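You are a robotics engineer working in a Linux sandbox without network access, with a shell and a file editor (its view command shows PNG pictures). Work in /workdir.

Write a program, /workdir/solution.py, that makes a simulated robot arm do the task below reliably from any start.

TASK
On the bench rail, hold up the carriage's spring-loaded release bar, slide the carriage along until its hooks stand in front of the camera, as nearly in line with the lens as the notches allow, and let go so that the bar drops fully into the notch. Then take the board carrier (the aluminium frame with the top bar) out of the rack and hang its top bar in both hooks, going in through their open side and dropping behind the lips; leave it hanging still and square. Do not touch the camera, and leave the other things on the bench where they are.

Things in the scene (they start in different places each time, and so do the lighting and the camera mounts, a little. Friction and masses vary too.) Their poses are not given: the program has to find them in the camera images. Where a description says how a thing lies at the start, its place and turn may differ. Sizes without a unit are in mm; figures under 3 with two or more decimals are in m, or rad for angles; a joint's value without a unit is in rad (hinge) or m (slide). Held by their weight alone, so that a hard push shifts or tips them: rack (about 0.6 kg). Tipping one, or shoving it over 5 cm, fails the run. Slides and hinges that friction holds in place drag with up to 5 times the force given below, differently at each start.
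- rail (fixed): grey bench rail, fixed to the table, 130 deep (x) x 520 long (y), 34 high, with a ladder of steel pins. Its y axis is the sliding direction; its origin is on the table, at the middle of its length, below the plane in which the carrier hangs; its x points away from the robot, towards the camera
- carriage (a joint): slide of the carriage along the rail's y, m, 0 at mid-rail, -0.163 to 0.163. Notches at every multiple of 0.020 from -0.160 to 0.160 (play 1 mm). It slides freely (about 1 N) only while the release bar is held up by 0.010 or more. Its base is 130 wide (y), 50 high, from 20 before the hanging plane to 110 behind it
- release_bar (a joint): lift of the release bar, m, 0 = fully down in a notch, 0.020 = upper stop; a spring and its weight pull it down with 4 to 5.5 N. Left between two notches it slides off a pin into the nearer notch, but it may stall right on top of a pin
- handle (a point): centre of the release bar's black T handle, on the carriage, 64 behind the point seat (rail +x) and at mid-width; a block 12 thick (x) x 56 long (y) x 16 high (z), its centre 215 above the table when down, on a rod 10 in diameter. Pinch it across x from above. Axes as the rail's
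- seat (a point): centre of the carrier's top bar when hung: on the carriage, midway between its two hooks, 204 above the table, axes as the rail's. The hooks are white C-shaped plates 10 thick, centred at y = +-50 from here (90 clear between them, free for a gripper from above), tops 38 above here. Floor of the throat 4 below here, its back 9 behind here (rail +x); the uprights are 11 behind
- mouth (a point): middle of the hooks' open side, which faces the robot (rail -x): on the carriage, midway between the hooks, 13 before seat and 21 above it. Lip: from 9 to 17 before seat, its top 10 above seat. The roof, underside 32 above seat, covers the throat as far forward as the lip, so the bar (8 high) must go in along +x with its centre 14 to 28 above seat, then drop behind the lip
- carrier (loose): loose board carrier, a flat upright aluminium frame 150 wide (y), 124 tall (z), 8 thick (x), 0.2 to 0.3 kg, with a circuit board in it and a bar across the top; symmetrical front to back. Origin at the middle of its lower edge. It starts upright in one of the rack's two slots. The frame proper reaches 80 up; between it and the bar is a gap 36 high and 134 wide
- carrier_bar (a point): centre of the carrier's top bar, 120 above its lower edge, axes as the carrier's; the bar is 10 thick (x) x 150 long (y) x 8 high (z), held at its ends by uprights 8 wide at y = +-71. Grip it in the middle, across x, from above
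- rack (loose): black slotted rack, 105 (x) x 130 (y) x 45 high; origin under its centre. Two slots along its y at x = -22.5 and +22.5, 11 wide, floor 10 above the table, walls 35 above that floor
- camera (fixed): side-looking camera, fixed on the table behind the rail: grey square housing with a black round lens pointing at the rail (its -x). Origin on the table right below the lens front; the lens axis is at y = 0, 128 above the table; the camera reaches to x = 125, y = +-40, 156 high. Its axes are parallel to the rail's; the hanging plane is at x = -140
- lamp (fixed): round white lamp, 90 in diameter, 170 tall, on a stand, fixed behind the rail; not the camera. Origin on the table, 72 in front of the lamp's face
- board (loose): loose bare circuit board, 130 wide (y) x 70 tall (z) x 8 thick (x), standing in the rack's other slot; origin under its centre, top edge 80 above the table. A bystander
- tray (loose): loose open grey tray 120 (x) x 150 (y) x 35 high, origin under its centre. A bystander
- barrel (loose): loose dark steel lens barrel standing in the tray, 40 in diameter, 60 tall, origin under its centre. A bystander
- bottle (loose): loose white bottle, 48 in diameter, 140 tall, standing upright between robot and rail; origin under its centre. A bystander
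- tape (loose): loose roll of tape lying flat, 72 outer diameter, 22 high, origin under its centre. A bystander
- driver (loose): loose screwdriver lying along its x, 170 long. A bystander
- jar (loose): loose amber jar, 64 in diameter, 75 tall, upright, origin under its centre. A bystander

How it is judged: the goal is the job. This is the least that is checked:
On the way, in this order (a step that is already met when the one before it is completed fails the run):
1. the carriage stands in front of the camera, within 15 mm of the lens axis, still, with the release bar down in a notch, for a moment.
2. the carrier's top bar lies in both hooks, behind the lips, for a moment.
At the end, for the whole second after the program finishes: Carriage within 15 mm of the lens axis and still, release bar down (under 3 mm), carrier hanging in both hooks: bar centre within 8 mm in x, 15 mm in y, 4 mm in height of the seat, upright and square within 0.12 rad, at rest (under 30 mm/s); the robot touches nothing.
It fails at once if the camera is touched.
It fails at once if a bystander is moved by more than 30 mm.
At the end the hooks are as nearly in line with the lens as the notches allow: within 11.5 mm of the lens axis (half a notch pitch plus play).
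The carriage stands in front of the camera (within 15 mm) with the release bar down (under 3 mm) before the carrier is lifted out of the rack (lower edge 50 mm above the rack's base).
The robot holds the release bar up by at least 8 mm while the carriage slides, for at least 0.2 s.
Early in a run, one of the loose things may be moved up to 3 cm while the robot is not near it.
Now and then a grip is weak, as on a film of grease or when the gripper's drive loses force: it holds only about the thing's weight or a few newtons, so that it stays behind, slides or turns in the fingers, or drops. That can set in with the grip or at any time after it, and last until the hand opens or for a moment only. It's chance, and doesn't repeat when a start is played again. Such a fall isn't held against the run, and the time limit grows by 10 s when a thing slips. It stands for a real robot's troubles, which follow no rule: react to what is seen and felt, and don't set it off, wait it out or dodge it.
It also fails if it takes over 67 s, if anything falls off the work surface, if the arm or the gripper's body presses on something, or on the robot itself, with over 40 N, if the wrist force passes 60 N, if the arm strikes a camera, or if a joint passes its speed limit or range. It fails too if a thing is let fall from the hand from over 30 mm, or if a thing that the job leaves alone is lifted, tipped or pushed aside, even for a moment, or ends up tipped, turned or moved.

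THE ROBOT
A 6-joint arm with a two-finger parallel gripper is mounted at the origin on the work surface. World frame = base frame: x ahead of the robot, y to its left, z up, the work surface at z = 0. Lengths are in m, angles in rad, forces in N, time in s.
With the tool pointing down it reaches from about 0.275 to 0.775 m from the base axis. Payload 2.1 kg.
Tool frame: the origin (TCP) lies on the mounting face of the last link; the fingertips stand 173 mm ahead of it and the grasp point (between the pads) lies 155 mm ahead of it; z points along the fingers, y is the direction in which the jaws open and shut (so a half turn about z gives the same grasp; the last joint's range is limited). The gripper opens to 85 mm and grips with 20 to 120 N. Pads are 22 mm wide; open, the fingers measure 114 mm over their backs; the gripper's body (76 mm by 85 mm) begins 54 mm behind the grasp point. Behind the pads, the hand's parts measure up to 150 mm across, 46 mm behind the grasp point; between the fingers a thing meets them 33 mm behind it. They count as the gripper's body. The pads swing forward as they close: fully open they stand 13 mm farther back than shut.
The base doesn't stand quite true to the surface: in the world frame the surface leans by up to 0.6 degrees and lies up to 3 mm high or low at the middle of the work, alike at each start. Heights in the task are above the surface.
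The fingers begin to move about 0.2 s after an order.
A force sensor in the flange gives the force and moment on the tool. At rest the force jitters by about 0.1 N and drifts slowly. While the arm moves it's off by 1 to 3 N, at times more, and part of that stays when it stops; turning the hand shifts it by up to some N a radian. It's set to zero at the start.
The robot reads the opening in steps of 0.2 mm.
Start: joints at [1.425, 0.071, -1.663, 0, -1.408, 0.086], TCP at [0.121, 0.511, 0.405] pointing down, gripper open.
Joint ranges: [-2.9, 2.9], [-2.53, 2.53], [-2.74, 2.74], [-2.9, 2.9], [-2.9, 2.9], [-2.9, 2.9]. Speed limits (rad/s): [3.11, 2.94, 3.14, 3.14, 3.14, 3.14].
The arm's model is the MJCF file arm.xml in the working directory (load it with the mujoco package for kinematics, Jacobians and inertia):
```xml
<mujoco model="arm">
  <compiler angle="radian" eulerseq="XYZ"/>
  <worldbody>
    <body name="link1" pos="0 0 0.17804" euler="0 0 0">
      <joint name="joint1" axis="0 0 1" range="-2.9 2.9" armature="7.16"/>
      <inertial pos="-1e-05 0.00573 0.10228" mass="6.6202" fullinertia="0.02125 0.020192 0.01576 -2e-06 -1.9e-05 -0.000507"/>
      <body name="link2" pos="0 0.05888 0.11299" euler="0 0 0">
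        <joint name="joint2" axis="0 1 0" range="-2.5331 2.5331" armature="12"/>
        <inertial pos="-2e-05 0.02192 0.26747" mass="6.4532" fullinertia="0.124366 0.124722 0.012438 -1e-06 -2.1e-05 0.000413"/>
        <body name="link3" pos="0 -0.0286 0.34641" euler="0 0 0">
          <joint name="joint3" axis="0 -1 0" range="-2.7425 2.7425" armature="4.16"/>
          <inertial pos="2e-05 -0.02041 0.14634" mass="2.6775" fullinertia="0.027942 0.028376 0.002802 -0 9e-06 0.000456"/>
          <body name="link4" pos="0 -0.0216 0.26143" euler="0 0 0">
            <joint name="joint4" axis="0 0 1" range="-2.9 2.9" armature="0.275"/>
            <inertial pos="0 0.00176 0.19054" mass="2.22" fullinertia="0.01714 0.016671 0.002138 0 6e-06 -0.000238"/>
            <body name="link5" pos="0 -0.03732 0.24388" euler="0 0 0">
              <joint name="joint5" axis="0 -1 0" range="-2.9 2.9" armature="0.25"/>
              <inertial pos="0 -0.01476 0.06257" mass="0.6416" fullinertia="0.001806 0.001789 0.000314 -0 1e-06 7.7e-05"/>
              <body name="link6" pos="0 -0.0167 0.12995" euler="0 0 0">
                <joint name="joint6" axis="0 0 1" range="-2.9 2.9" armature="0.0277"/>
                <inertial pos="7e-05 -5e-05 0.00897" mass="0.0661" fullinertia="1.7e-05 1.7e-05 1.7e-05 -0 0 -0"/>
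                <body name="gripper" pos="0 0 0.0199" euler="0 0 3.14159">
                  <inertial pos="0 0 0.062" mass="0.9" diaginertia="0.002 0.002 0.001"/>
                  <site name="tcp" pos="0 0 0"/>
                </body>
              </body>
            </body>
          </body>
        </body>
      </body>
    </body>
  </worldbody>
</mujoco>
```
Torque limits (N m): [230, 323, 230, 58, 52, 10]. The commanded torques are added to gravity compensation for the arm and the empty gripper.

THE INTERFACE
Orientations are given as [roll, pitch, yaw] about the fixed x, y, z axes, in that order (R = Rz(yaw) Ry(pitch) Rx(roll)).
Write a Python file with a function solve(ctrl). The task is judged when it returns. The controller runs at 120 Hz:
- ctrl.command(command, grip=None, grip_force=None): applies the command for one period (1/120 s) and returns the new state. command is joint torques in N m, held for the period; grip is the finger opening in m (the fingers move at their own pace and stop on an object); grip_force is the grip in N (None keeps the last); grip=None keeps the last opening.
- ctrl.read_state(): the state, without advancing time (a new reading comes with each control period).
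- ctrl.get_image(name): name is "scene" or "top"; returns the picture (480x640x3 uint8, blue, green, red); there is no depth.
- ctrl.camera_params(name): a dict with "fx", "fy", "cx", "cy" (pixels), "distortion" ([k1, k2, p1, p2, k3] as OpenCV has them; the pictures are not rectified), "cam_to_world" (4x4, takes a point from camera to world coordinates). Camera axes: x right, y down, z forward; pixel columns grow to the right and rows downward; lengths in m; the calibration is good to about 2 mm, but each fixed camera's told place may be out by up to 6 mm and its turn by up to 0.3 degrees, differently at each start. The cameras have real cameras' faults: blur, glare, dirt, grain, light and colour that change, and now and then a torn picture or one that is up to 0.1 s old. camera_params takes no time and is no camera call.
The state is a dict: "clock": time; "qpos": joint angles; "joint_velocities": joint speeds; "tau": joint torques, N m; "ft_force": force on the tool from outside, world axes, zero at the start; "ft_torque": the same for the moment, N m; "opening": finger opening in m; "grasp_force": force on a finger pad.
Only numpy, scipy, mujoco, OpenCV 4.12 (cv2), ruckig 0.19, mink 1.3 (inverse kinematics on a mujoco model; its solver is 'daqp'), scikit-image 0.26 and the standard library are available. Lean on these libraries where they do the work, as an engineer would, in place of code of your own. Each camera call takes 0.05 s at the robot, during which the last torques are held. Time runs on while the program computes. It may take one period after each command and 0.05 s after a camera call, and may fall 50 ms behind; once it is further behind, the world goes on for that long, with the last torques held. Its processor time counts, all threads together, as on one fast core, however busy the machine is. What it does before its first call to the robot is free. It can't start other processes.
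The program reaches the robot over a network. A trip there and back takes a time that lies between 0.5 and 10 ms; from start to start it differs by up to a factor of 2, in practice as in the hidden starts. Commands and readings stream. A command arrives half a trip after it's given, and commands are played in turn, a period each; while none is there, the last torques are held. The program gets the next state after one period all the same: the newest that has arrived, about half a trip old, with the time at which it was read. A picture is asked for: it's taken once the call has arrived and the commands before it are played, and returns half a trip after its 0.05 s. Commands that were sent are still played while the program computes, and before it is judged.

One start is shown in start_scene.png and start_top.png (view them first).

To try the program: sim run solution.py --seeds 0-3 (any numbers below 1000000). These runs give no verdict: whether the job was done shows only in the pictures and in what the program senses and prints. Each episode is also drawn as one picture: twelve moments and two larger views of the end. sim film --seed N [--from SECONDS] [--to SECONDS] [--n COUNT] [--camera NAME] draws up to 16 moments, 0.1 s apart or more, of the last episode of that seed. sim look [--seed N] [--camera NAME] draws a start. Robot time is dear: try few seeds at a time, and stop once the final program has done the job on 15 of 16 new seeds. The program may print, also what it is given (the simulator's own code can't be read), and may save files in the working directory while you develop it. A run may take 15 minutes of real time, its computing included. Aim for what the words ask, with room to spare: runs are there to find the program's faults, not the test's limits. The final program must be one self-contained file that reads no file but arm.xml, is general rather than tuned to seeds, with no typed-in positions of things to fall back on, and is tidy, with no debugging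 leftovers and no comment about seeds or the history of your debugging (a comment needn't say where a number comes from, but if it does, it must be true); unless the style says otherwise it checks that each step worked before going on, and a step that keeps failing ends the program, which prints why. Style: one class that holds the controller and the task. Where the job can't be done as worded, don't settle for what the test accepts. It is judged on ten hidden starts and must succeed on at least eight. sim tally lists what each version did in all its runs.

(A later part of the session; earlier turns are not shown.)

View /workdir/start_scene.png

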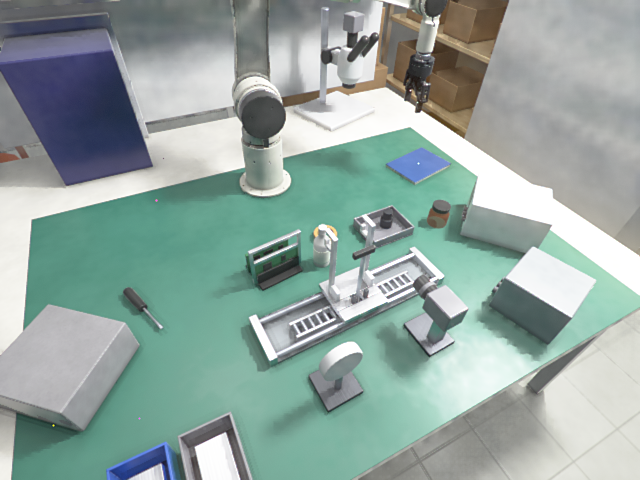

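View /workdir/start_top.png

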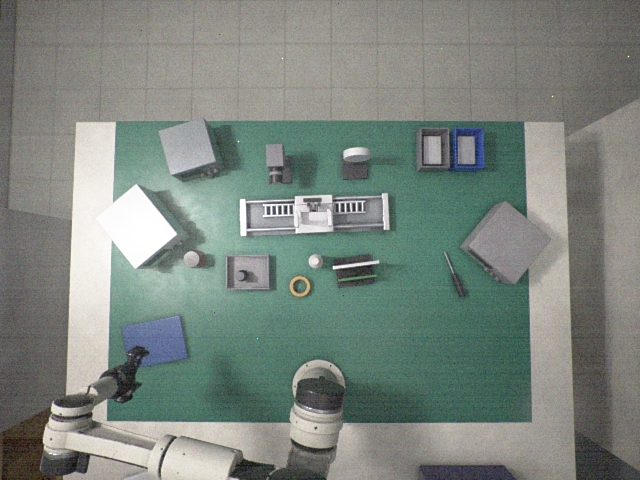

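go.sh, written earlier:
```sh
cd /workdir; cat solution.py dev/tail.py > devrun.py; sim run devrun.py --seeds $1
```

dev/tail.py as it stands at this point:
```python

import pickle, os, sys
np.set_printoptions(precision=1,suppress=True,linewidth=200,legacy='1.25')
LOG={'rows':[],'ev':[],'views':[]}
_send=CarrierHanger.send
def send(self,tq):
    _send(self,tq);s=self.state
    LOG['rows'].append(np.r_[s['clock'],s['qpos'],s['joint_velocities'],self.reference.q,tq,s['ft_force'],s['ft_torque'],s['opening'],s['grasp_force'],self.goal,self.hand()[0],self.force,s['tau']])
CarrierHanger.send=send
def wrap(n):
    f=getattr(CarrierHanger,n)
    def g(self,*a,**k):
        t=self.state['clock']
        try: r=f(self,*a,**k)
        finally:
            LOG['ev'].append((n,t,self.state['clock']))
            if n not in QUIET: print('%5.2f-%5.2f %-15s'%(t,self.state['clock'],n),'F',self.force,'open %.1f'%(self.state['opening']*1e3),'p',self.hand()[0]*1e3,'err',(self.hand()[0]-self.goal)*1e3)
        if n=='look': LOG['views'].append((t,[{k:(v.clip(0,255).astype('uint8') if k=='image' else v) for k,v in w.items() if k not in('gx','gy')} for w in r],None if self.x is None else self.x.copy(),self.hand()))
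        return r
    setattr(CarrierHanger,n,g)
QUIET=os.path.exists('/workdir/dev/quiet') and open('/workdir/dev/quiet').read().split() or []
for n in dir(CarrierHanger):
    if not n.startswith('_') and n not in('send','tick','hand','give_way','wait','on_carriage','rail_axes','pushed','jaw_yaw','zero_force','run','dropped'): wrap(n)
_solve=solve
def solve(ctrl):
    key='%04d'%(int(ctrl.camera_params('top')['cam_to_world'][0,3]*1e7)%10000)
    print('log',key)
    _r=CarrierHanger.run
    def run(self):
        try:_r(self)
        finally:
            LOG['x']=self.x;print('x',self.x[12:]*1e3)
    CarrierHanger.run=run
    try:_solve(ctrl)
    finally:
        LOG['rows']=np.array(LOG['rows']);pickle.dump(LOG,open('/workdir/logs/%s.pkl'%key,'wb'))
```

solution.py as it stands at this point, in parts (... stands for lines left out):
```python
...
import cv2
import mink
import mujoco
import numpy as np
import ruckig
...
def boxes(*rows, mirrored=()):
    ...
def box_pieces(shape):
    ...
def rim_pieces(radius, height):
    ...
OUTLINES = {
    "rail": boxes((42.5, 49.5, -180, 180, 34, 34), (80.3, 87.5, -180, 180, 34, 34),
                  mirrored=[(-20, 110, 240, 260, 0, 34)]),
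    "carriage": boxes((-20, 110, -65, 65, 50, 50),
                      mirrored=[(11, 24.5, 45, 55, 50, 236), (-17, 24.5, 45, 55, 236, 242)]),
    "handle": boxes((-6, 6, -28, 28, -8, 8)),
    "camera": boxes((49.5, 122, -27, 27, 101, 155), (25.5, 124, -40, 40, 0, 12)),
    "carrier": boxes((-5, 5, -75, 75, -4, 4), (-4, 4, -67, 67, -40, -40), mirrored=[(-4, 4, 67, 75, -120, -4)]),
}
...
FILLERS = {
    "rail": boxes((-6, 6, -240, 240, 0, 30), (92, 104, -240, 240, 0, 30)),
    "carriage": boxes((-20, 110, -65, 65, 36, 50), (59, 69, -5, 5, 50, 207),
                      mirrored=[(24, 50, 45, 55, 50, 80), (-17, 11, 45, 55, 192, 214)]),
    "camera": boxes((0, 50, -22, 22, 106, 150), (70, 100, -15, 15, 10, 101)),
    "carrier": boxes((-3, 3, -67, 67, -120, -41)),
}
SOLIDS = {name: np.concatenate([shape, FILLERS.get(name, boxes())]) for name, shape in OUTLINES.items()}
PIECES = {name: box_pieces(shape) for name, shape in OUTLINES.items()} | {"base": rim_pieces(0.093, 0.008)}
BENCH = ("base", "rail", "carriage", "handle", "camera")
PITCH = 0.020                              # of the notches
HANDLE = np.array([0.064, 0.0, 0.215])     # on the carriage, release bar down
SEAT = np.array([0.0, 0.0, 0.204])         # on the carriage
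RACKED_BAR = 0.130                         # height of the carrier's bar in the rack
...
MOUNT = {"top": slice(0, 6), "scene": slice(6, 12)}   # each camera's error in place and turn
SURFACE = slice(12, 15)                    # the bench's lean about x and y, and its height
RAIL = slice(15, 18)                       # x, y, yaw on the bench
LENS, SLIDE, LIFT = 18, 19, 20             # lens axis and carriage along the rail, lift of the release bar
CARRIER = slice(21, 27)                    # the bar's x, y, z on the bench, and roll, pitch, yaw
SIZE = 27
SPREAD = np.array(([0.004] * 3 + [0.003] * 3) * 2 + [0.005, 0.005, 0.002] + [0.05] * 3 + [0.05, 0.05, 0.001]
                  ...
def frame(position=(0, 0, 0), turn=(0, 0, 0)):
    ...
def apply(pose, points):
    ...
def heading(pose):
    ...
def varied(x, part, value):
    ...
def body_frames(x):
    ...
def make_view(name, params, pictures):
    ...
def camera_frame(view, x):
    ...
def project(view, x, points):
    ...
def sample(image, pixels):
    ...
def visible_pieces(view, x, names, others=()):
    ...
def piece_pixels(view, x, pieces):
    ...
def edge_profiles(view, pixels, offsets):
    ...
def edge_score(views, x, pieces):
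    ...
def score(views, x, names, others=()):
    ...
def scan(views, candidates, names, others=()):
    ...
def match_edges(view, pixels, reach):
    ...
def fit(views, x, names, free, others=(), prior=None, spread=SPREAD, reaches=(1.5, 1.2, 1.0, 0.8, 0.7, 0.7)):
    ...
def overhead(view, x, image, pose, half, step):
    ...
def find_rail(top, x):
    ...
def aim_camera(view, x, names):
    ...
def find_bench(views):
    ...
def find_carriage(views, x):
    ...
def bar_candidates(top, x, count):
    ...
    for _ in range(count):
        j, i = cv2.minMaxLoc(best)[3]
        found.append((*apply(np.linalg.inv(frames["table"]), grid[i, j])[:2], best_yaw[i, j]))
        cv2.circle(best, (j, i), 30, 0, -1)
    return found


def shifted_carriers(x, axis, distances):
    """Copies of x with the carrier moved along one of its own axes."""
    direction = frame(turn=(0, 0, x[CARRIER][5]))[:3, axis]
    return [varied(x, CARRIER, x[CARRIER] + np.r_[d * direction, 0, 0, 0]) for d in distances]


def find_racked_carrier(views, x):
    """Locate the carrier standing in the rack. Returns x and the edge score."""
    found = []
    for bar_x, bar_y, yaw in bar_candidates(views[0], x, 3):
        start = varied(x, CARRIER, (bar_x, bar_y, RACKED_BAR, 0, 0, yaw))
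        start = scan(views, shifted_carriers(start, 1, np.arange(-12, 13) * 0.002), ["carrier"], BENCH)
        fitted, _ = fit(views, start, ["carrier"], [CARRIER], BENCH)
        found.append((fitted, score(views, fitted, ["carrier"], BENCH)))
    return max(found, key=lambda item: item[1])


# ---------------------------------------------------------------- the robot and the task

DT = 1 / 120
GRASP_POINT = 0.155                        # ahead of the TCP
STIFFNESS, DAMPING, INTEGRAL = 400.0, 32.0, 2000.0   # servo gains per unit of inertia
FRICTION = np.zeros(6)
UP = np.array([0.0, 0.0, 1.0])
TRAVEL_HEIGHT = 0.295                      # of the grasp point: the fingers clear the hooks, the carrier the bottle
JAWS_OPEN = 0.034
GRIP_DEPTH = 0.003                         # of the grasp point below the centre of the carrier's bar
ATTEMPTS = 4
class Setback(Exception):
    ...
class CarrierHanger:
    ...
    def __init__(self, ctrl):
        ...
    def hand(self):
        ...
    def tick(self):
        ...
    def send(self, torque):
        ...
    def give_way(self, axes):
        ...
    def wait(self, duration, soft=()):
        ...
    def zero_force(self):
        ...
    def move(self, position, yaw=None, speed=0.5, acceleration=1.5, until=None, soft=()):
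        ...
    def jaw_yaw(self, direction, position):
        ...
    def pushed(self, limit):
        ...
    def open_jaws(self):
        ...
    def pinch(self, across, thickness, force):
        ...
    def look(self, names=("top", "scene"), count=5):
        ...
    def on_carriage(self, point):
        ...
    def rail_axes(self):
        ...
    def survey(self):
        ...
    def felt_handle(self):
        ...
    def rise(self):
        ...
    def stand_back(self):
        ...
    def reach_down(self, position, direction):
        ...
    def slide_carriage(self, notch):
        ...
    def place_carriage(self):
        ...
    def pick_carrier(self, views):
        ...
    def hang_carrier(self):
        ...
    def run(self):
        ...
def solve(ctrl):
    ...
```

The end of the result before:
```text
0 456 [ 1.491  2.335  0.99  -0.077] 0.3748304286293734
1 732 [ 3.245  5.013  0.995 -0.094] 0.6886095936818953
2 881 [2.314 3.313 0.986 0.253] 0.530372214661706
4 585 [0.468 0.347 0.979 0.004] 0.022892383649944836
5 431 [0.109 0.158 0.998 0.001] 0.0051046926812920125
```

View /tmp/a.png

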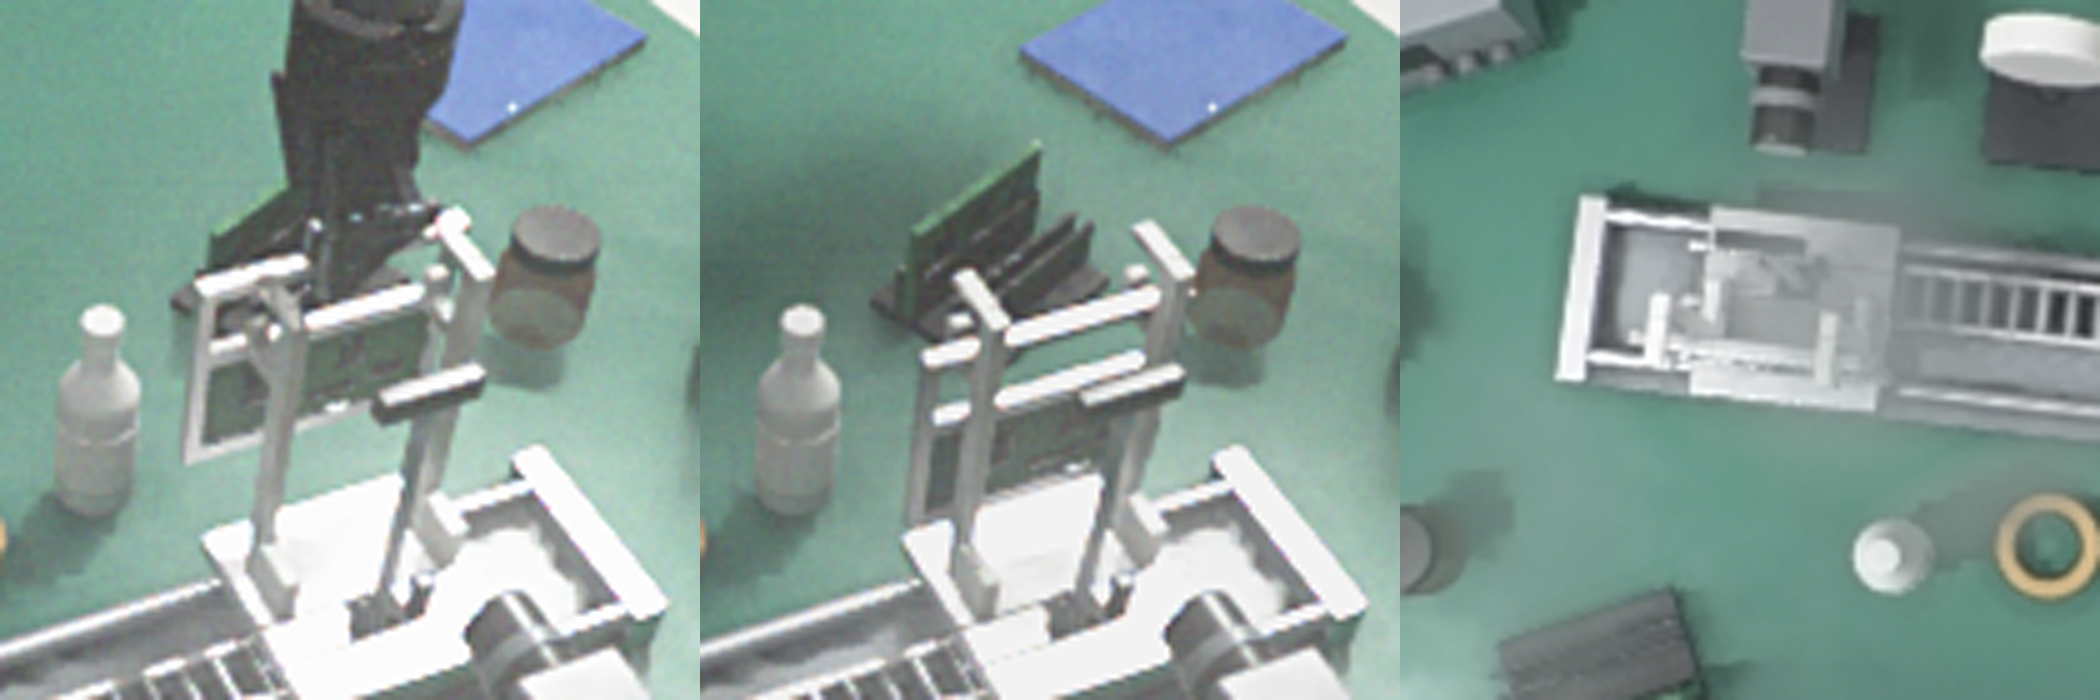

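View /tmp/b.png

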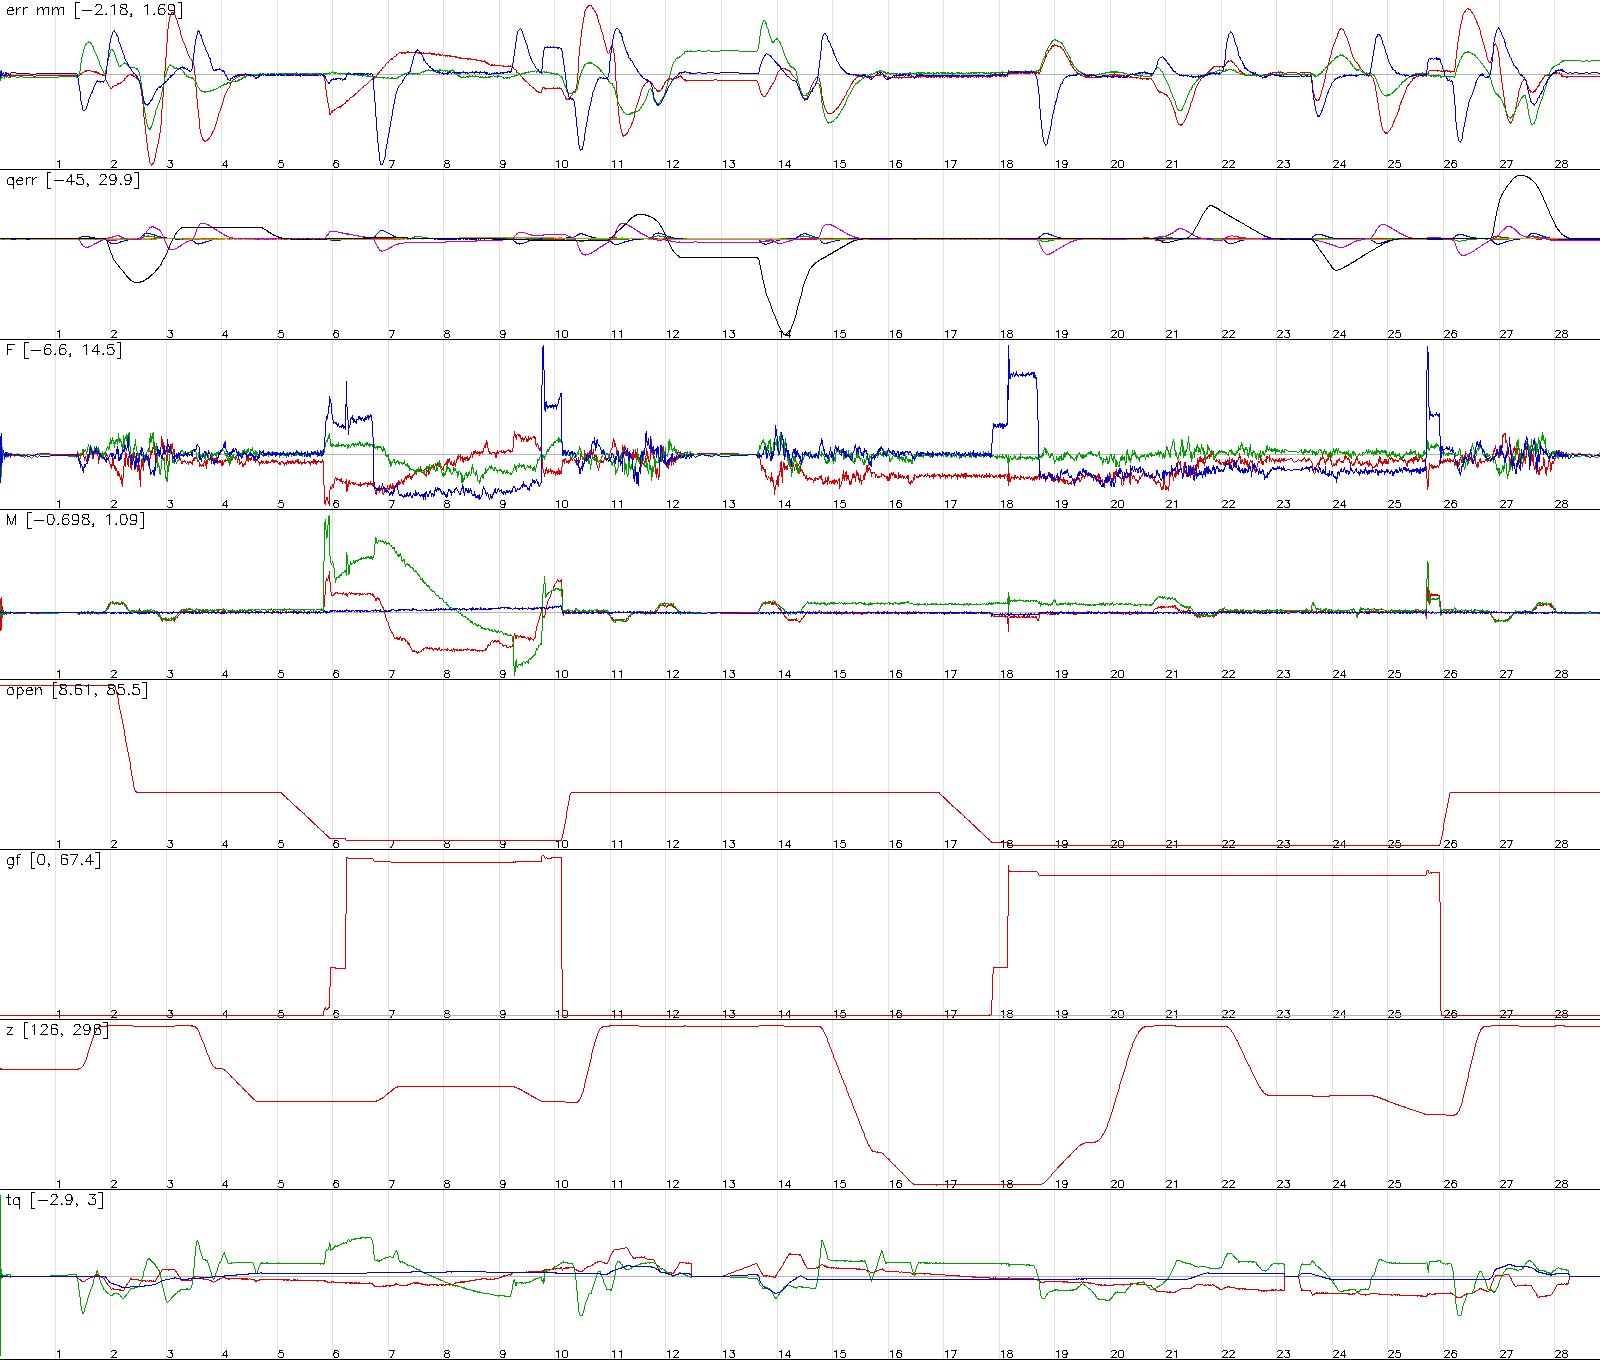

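```bash
cd /workdir; python - <<'E'
s=open('solution.py').read()
a=s.index('# ---------------------------------------------------------------- the robot and the task')
s=s[:a].rstrip()+'''


def carrier_at(x, pose):
    """A copy of x with the carrier at a pose in the world."""
    local = np.linalg.inv(body_frames(x)["table"]) @ pose
    yaw = np.arctan2(-local[0, 1], local[1, 1])
    lean = cv2.Rodrigues((frame(turn=(0, 0, -yaw)) @ local)[:3, :3])[0].ravel()
    return varied(x, CARRIER, (*local[:3, 3], *lean[:2], yaw))


def find_carrier_near(views, x, pose, across):
    """Locate the carrier near a pose, out of whose plane it may be by about `across`. Returns x and the edge score."""
    x = carrier_at(x, pose)
    for _ in range(2):
        x = scan(views, [moved_carrier(x, (0, 0, z), roll) for z in np.arange(-9, 10) * 0.002
                         for roll in np.arange(-4, 5) * 0.04], ["carrier"], BENCH)
        x = scan(views, [moved_carrier(x, (0, y, 0)) for y in np.arange(-7, 8) * 0.002], ["carrier"], BENCH)
    spread = varied(SPREAD, CARRIER, (across, 0.01, 0.01, 0.1, 10 * across, 10 * across))
    x, _ = fit(views, x, ["carrier"], [CARRIER], BENCH, spread=spread)
    return x, score(views, x, ["carrier"], BENCH)


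# ---------------------------------------------------------------- the robot and the task

DT = 1 / 120
GRASP_POINT = 0.155                        # ahead of the TCP
STIFFNESS, DAMPING, INTEGRAL = 400.0, 32.0, 2000.0   # servo gains per unit of inertia
DRY_FRICTION = np.array([1.2, 2.6, 1.8, 0.35, 0.37, 0.085])
VISCOUS_FRICTION = np.array([2.0, 4.0, 2.7, 0.3, 0.3, 0.13])
UP = np.array([0.0, 0.0, 1.0])
# The hand's pose is kept with x across the jaws and z up along the tool; this turns it into the TCP's.
HAND_TO_TCP = np.array([[0, 1, 0, 0], [1, 0, 0, 0], [0, 0, -1, GRASP_POINT], [0, 0, 0, 1.0]])
TRAVEL_HEIGHT = 0.295                      # of the grasp point: the fingers clear the hooks, the carrier the bottle
JAWS_OPEN = 0.034
GRIP_DEPTH = 0.003                         # of the grasp point below the centre of the carrier's bar
MOUTH_HEIGHT = 0.021                       # of the bar above the seat while it goes in
ATTEMPTS = 4


class CarrierHanger:
    """The arm's controller and the task. A step that does not work raises RuntimeError with the reason."""

    def __init__(self, ctrl):
        self.ctrl = ctrl
        self.model = mujoco.MjModel.from_xml_path("arm.xml")
        self.model.opt.gravity[:] = 0        # the robot compensates for gravity itself
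        self.data = mujoco.MjData(self.model)
        self.reference = mink.Configuration(self.model)
        self.ik_task = mink.FrameTask("tcp", "site", position_cost=1.0, orientation_cost=0.5)
        self.ik_limits = [mink.ConfigurationLimit(self.model)]
        self.state = ctrl.read_state()
        self.reference.update(self.state["qpos"])
        self.speed, self.integral = np.zeros(6), np.zeros(6)
        self.force, self.tare = np.zeros(3), np.zeros(3)
        self.grip, self.grip_force = None, None
        self.goal = self.hand()
        self.home = frame((*self.goal[:2, 3], TRAVEL_HEIGHT), heading(self.goal) * UP)
        self.x = self.covariance = None

    # ------------------------------------------------------------ control

    def hand(self):
        """The measured pose of the hand, at the grasp point."""
        self.data.qpos[:] = self.state["qpos"]
        mujoco.mj_kinematics(self.model, self.data)
        site, tcp = self.data.site("tcp"), np.eye(4)
        tcp[:3, :3], tcp[:3, 3] = site.xmat.reshape(3, 3), site.xpos
        return tcp @ np.linalg.inv(HAND_TO_TCP)

    def tick(self):
        """Servo towards the goal for one period."""
        self.ik_task.set_target(mink.SE3.from_matrix(self.goal @ HAND_TO_TCP))
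        speed = mink.solve_ik(self.reference, [self.ik_task], DT, "daqp", 1e-9, limits=self.ik_limits)
        error = self.reference.q - self.state["qpos"]
        self.reference.integrate_inplace(speed, DT)
        wanted_speed, acceleration = (speed + self.speed) / 2, np.clip((speed - self.speed) / DT, -12, 12)
        self.speed = speed
        self.integral += INTEGRAL * DT * np.clip(error, -0.003, 0.003)
        acceleration += STIFFNESS * error + DAMPING * (wanted_speed - self.state["joint_velocities"]) + self.integral

        self.data.qpos[:], self.data.qvel[:] = self.state["qpos"], wanted_speed
        mujoco.mj_forward(self.model, self.data)
        torque = np.zeros(6)
        mujoco.mj_mulM(self.model, self.data, torque, acceleration)
        friction = DRY_FRICTION * np.tanh(wanted_speed / 0.01) + VISCOUS_FRICTION * wanted_speed
        self.send(torque + self.data.qfrc_bias + friction)

    def send(self, torque):
        self.state = self.ctrl.command(torque, grip=self.grip, grip_force=self.grip_force)
        self.force += 0.3 * (self.state["ft_force"] - self.tare - self.force)

    def give_way(self, axes):
        """One period's shift of the goal that yields to the force along the given unit vectors."""
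        shift = np.zeros(3)
        for axis in axes:
            push = self.force @ axis
            shift += axis * DT * np.clip((push - np.clip(push, -1.5, 1.5)) / 1200, -0.02, 0.02)
        return shift

    def wait(self, duration, soft=()):
        for _ in range(round(duration / DT)):
            self.goal[:3, 3] += self.give_way(soft)
            self.tick()

    def zero_force(self):
        self.wait(0.15)
        self.tare, self.force = self.tare + self.force, np.zeros(3)

    def move(self, pose, speed, acceleration=1.5, until=None, soft=()):
        """Move the hand in a straight line, yielding along the soft axes. Returns False if until() stopped it."""
        start = self.goal.copy()
        path, turn = (pose - start)[:3, 3], cv2.Rodrigues(pose[:3, :3] @ start[:3, :3].T)[0].ravel()
        length = max(np.linalg.norm(path), 0.35 * np.linalg.norm(turn), 1e-6)
        planner, plan, now = ruckig.Ruckig(1, DT), ruckig.InputParameter(1), ruckig.OutputParameter(1)
        plan.target_position = [length]
        plan.max_velocity, plan.max_acceleration, plan.max_jerk = [speed], [acceleration], [8 * acceleration]
        arrived, result = True, ruckig.Result.Working
        while result == ruckig.Result.Working:
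            result = planner.update(plan, now)
            now.pass_to_input(plan)
            start[:3, 3] += self.give_way(soft)
            share = now.new_position[0] / length
            self.goal = frame(turn=share * turn) @ start
            self.goal[:3, 3] = start[:3, 3] + share * path
            self.tick()
            if arrived and until is not None and until():
                arrived, result = False, ruckig.Result.Working
                plan.control_interface = ruckig.ControlInterface.Velocity
                plan.max_acceleration, plan.max_jerk = [2.5], [80.0]
        return arrived

    def shift(self, offset, speed, **options):
        return self.move(frame(offset) @ self.goal, speed, **options)

    def facing(self, pose):
        """The pose, or the same grasp turned by half a turn: the nearer one that the last joint can reach."""
        def bearing(hand):
            return np.arctan2(hand[1, 3], hand[0, 3])

        def turn(hand):
            return heading(hand @ self.goal.T * [1, 0, 0, 0] - np.outer(hand[:, 3], self.goal[0, 3] * np.eye(4)[0]))

        options = [pose, pose @ frame(turn=np.pi * UP)]
        turns = [(heading(hand) - heading(self.goal) + np.pi) % (2 * np.pi) - np.pi for hand in options]
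        last_joint = self.reference.q[5] + bearing(pose) - bearing(self.goal)
        return options[int(np.argmin([abs(turn) + 10 * (abs(last_joint - turn) > 2.6) for turn in turns]))]

    def pushed(self, limit):
        return np.linalg.norm(self.force) > limit

    def empty(self):
        return self.state["opening"] < 0.005

    def open_jaws(self):
        self.grip = JAWS_OPEN
        for _ in range(20):
            self.wait(0.1)
            if self.state["opening"] > JAWS_OPEN - 0.004:
                return
        raise RuntimeError("the jaws do not open")

    def pinch(self, thickness):
        """Close gently on a thing, letting the hand centre itself on it, then grip firmly."""
        soft = self.goal[:3, [0, 2]].T
        self.zero_force()
        self.grip_force = 20
        for opening in np.arange(JAWS_OPEN, thickness - 0.004, -0.025 * DT):
            self.grip = opening
            self.wait(DT, soft)
        self.grip = 0.0
        self.wait(0.35, soft)
        self.grip_force = 60
        self.wait(0.4, soft)
        if abs(self.state["opening"] - thickness) > 0.0035:
            raise RuntimeError(f"the jaws closed to {1000 * self.state['opening']:.1f} mm, not {1000 * thickness:.0f}")

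    # ------------------------------------------------------------ seeing

    def look(self, names=("top", "scene"), count=5):
        """Take pictures, with the arm held at rest by its joints' friction."""
        pictures = {name: [] for name in names}
        self.wait(0.2)
        for _ in range(count):
            for name in names:
                self.send(np.zeros(6))
                pictures[name].append(self.ctrl.get_image(name))
        return [make_view(name, self.ctrl.camera_params(name), pictures[name]) for name in names]

    def pose_of(self, name):
        return body_frames(self.x)[name]

    def survey(self):
        for _ in range(ATTEMPTS):
            views = self.look()
            self.x, self.covariance = find_bench(views)
            missing = [name for name in BENCH if score(views, self.x, [name], BENCH) < 0.35]
            if not missing:
                return
        raise RuntimeError(f"not found in the pictures: {', '.join(missing)}")

    def correct_by_handle(self):
        """The pinch has centred the hand on the handle: correct the estimate across the rail by that."""
        handle, count = self.pose_of("handle"), len(self.covariance)
        across = handle[:3, 0]
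        slope = np.array([(body_frames(varied(self.x, k, self.x[k] + 1e-5))["handle"] - handle)[:3, 3] @ across
                          for k in range(count)]) / 1e-5
        gain = self.covariance @ slope / (slope @ self.covariance @ slope + 0.0005 ** 2)
        self.x[:count] += gain * ((self.hand() - handle)[:3, 3] @ across)
        self.covariance -= np.outer(gain, slope @ self.covariance)

    # ------------------------------------------------------------ the task

    def rise(self):
        self.shift((TRAVEL_HEIGHT - self.goal[2, 3]) * UP, 0.25)

    def stand_back(self):
        """Let go, take the hand out of the cameras' way, and look."""
        self.open_jaws()
        self.rise()
        self.move(self.home, 0.7, 2.0)
        return self.look()

    def reach_down(self, pose):
        """Bring the open hand over a pose and down to it."""
        pose = self.facing(pose)
        self.grip = JAWS_OPEN
        self.move(varied(pose, (2, 3), TRAVEL_HEIGHT), 0.7, 2.0)
        self.zero_force()
        if not (self.move(frame(0.035 * UP) @ pose, 0.15, until=lambda: self.pushed(10))
                and self.move(pose, 0.06, until=lambda: self.pushed(8))):
            raise RuntimeError("the hand met something on its way down")

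    def slide_carriage(self, notch):
        """Lift the release bar, slide the carriage to the notch and lower the bar into it."""
        across, along, up = self.pose_of("rail")[:3, :3].T
        self.reach_down(self.pose_of("handle"))
        self.pinch(0.012)
        self.correct_by_handle()
        self.shift((0.0165 - self.x[LIFT]) * up, 0.04, until=lambda: self.pushed(20), soft=[across, along])
        self.wait(0.15)
        if self.force @ up > -2.5:
            raise RuntimeError("the release bar did not come up with the hand")
        if not self.shift((notch - self.x[SLIDE]) * along, 0.07, acceleration=0.3, soft=[across],
                          until=lambda: self.empty() or abs(self.force @ along) > 12):
            raise RuntimeError("the carriage did not slide with the hand")
        self.wait(0.1)
        self.shift(-0.0175 * up, 0.025, until=lambda: self.force @ up > 2, soft=[across, along])
        # Take up the notch's play on the side of the lens axis.
        side = np.sign(self.x[LENS] - notch) * along
        self.wait(0.15, [across, along, up])
        self.shift(0.003 * side, 0.008, until=lambda: self.force @ side < -4)

    def place_carriage(self):
        """Get the carriage into the notch nearest the lens axis. Returns the pictures that show it there."""
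        notch = PITCH * np.clip(np.round(self.x[LENS] / PITCH), -8, 8)
        for _ in range(ATTEMPTS):
            if self.x[LIFT] < 0.003:
                self.x[SLIDE], self.x[LIFT] = PITCH * np.round(self.x[SLIDE] / PITCH), 0
            try:
                self.slide_carriage(notch)
            except RuntimeError as reason:
                print(f"setback: {reason}")
            views = self.stand_back()
            self.x = find_carriage(views, self.x)
            if abs(self.x[SLIDE] - notch) < 0.004 and self.x[LIFT] < 0.003:
                return views
            print(f"setback: the carriage is {1000 * (self.x[SLIDE] - notch):.0f} mm off its notch, "
                  f"the release bar {1000 * self.x[LIFT]:.0f} mm up")
        raise RuntimeError("the carriage could not be locked in front of the camera")

    def carry(self, pose, speed, acceleration=0.8):
        """Move with the carrier in the hand."""
        if not self.move(pose, speed, acceleration, until=lambda: self.empty() or self.pushed(12)):
            raise RuntimeError("the carrier slipped out of the hand" if self.empty() else "the carrier met something")

    def pick_carrier(self):
        """Take the carrier out of the rack and bring it before the hooks' mouth."""
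        bar = self.pose_of("carrier")
        self.reach_down(frame(bar[:3, 3] - GRIP_DEPTH * UP, heading(bar) * UP))
        self.pinch(0.010)
        self.shift(0.02 * UP, 0.06, acceleration=0.5, until=lambda: self.pushed(15), soft=[bar[:3, 0]])
        self.wait(0.1)
        if self.empty() or self.force @ UP > -1.0:
            raise RuntimeError("the carrier did not come up with the hand")
        self.carry(varied(self.goal, (2, 3), TRAVEL_HEIGHT), 0.2)
        front = self.facing(self.pose_of("carriage") @ frame(SEAT + [-0.032, 0, MOUTH_HEIGHT - GRIP_DEPTH]))
        self.carry(varied(front, (2, 3), TRAVEL_HEIGHT), 0.35)
        self.carry(front, 0.15)

    def seat_carrier(self):
        """See how the carrier sits in the hand, put its bar through the mouth and lower it behind the lips."""
        carriage = self.pose_of("carriage")
        up = carriage[:3, 2]
        views = self.look(["scene"], 3)
        expected = frame(self.hand()[:3, 3] + GRIP_DEPTH * UP, heading(carriage) * UP)
        self.x, match = find_carrier_near(views, self.x, expected, 0.0003)
        bar = self.pose_of("carrier") if match > 0.4 else expected
        print("inhand", match, (np.linalg.inv(expected) @ bar)[:3, 3] * 1e3, self.x[CARRIER][3:5] * 1e3)
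        held = np.linalg.inv(bar) @ self.goal
        self.carry(carriage @ frame(SEAT + [-0.028, 0, MOUTH_HEIGHT]) @ held, 0.06)
        self.zero_force()
        if not self.move(carriage @ frame(SEAT + [0, 0, MOUTH_HEIGHT]) @ held, 0.04, until=lambda: self.pushed(5)):
            raise RuntimeError("the bar does not go into the hooks")
        self.move(carriage @ frame(SEAT - [0, 0, 0.005]) @ held, 0.02, until=lambda: self.force @ up > 4)

    def hung(self, views):
        """Whether the pictures show the carrier hanging square in both hooks."""
        seat = self.pose_of("carriage") @ frame(SEAT)
        x, match = find_carrier_near(views, self.x, seat, 0.003)
        error = np.linalg.inv(seat) @ body_frames(x)["carrier"]
        print("hung", match, error[:3, 3] * 1e3, cv2.Rodrigues(error[:3, :3])[0].ravel() * 1e3)
        return (match > 0.45 and (abs(error[:3, 3]) < [0.007, 0.013, 0.004]).all()
                and np.linalg.norm(cv2.Rodrigues(error[:3, :3])[0]) < 0.1)

    def hang_carrier(self, views):
        for _ in range(ATTEMPTS):
            self.x, match = find_racked_carrier(views, self.x)
            print("racked", match)
            if match < 0.5:
                raise RuntimeError("the carrier is not to be seen standing in the rack")
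            try:
                self.pick_carrier()
                self.seat_carrier()
            except RuntimeError as reason:
                print(f"setback: {reason}")
            views = self.stand_back()
            if self.hung(views):
                return
        raise RuntimeError("the carrier could not be hung")

    def run(self):
        self.survey()
        self.rise()
        self.hang_carrier(self.place_carriage())


def solve(ctrl):
    try:
        CarrierHanger(ctrl).run()
        print("done: the carrier hangs in front of the camera")
    except RuntimeError as reason:
        print(f"giving up: {reason}")
'''
a=s.index('        def turn(hand):');b=s.index('        options = [pose, pose')
s=s[:a]+s[b:]
a=s.index('def shifted_carriers');b=s.index('def find_racked')
s=s[:a]+'''def moved_carrier(x, offset, roll=0.0):
    """A copy of x with the carrier moved along its own level axes, and rolled in its plane."""
    return varied(x, CARRIER, x[CARRIER] + np.r_[frame(turn=(0, 0, x[CARRIER][5]))[:3, :3] @ offset, roll, 0, 0])


'''+s[b:]
s=s.replace('shifted_carriers(start, 1, np.arange(-12, 13) * 0.002)','[moved_carrier(start, (0, y, 0)) for y in np.arange(-12, 13) * 0.002]')
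open('solution.py','w').write(s)
s=open('dev/tail.py').read()
s=s.replace('self.goal,self.hand()[0]','self.goal[:3,3],self.hand()[:3,3]').replace("self.hand()[0]*1e3,'err',(self.hand()[0]-self.goal)*1e3","self.hand()[:3,3]*1e3,'gf %.0f'%self.state['grasp_force']").replace("'on_carriage','rail_axes','pushed','jaw_yaw'","'pose_of','pushed','facing','empty','shift'")
open('dev/tail.py','w').write(s)
E
echo move rise look open_jaws carry survey correct_by_handle stand_back hung hang_carrier place_carriage reach_down > dev/quiet; bash go.sh 7-10
```

```text
seed 7: ran (32.37 s, 2.01 s of it while the program computed)
  peaks (forces smoothed over 0.04 s; joint_speed as a share of its limit): {'wrist_N': 9.29, 'joint_speed': 0.75}
  printed:
    log 0775
     4.89- 6.83 pinch           F [ 1.3 -0.3  0.5] open 10.9 p [619.2 -53.4 214.2] gf 65
     1.93-11.08 slide_carriage  F [-1.6  3.9  6.1] open 10.9 p [628.5  85.6 214.3] gf 66
    racked 0.7432687755783544
    18.65-20.68 pinch           F [ 0.  -0.3 -1.9] open 8.6 p [ 443.1 -131.   125.8] gf 59
    14.27-24.54 pick_carrier    F [ 0.3 -0.6 -2.9] open 8.6 p [532.6  91.6 221.5] gf 59
    inhand 0.5240617318939743 [ 0.  -0.3 -1. ] [-2.7 -0.8]
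    24.54-27.41 seat_carrier    F [-1.7 -0.6 11.3] open 8.6 p [564.5  89.9 200.7] gf 60
    hung 0.6103610901322252 [ 0.3 -0.9 -0.9] [ 1.6 -6.1 12.4]
    x [  1.2   0.6  -0.8 555.1 -48.9 -66.5 131.6 139.1  -0.7 532.4  91.6 224.2  -2.7  -0.8 -66.6]
    done: the carrier hangs in front of the camera
seed 8: ran (30.53 s, 1.52 s of it while the program computed)
  peaks (forces smoothed over 0.04 s; joint_speed as a share of its limit): {'wrist_N': 9.94, 'joint_speed': 0.61}
  printed:
    log 1751
     4.84- 6.78 pinch           F [-1.1 -0.8 -3.2] open 10.9 p [623.9 -25.6 214.8] gf 65
     1.90-10.01 slide_carriage  F [-0.2 -3.7  3.5] open 10.9 p [619.6  35.7 214.7] gf 66
    racked 0.6989214702355835
    16.74-18.77 pinch           F [-0.  0. -2.] open 8.6 p [381.4 265.8 125.1] gf 59
    13.23-22.74 pick_carrier    F [ 0.6 -0.6 -1.9] open 8.6 p [524.   29.2 221.1] gf 59
    inhand 0.5487546898005952 [0.  0.7 0.2] [-3.9  2.8]
    22.74-25.62 seat_carrier    F [-2.   0.1 12.4] open 8.6 p [556.1  30.6 199.5] gf 60
    hung 0.6267434494982107 [ 0.8 -0.5  0.2] [ -3.5 -11.9  -5.4]
    x [ -1.4  -2.9  -1.1 560.7 -30.1  66.8  69.1  61.2  -0.3 524.7  29.5 225.4  -3.9   2.8  67. ]
    done: the carrier hangs in front of the camera
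seed 9: ran (31.23 s, 1.53 s of it while the program computed)
  peaks (forces smoothed over 0.04 s; joint_speed as a share of its limit): {'wrist_N': 10.67, 'joint_speed': 0.75}
  printed:
    log 5450
     4.71- 6.65 pinch           F [ 2.3 -0.3 -2.3] open 10.9 p [582.5  32.1 215.3] gf 65
     1.88- 9.88 slide_carriage  F [-1.  -3.7  7.7] open 10.9 p [578.6  93.7 215.2] gf 67
    racked 0.7575243897968306
    17.33-19.36 pinch           F [ 0.   0.3 -0.7] open 8.6 p [ 437.4 -287.4  126.9] gf 59
    13.00-23.61 pick_carrier    F [ 0.3  0.5 -2. ] open 8.6 p [482.5  86.4 222. ] gf 59
    inhand 0.6051986165221346 [-0.  -2.5 -0.6] [28.5  3.6]
    23.61-26.53 seat_carrier    F [-0.1 -0.9  5.5] open 8.6 p [514.4  90.9 201.9] gf 60
    hung 0.6539458093675174 [0.9 0.5 0.3] [ -2.8 -10.    5.8]
    x [ -1.   -3.5  -0.  519.3  27.5  67.8  62.5  60.9  -0.2 483.4  83.7 224.6  28.5   3.6  68.1]
    done: the carrier hangs in front of the camera
seed 10: ran (30.59 s, 1.82 s of it while the program computed)
  peaks (forces smoothed over 0.04 s; joint_speed as a share of its limit): {'wrist_N': 9.09, 'joint_speed': 0.53}
  printed:
    log 9580
     4.77- 6.71 pinch           F [-0.5  0.3  1.5] open 10.9 p [597.5  47.  214.9] gf 66
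     1.93-10.49 slide_carriage  F [1.1 3.7 6.8] open 10.9 p [605.9 145.9 215. ] gf 66
    racked 0.7230573845911148
    17.68-19.71 pinch           F [-0.2 -0.  -1.9] open 8.6 p [455.9 159.4 126.9] gf 59
    13.60-22.98 pick_carrier    F [-0.1 -0.  -1.8] open 8.6 p [510.  153.1 221.5] gf 59
    inhand 0.5834422207916341 [-0.1  1.7 -1.5] [-22.4   1.8]
    22.98-25.95 seat_carrier    F [-1.5  0.3 10.6] open 8.6 p [542.  148.8 201.2] gf 60
    hung 0.5311404062258182 [ 0.3 -2.6  2.2] [17.9 -1.7 -1.7]
    x [ -1.8  -1.7  -0.4 534.1  52.  -83.3  97.7  98.4   0.8 510.4 154.4 223.7 -22.4   1.8 -83.4]
    done: the carrier hangs in front of the camera
seed 7 drawn, picture: /workdir/pics/film_21_7.png
seed 8 drawn, picture: /workdir/pics/film_21_8.png
seed 9 drawn, picture: /workdir/pics/film_21_9.png
seed 10 drawn, picture: /workdir/pics/film_21_10.png
4 run
```

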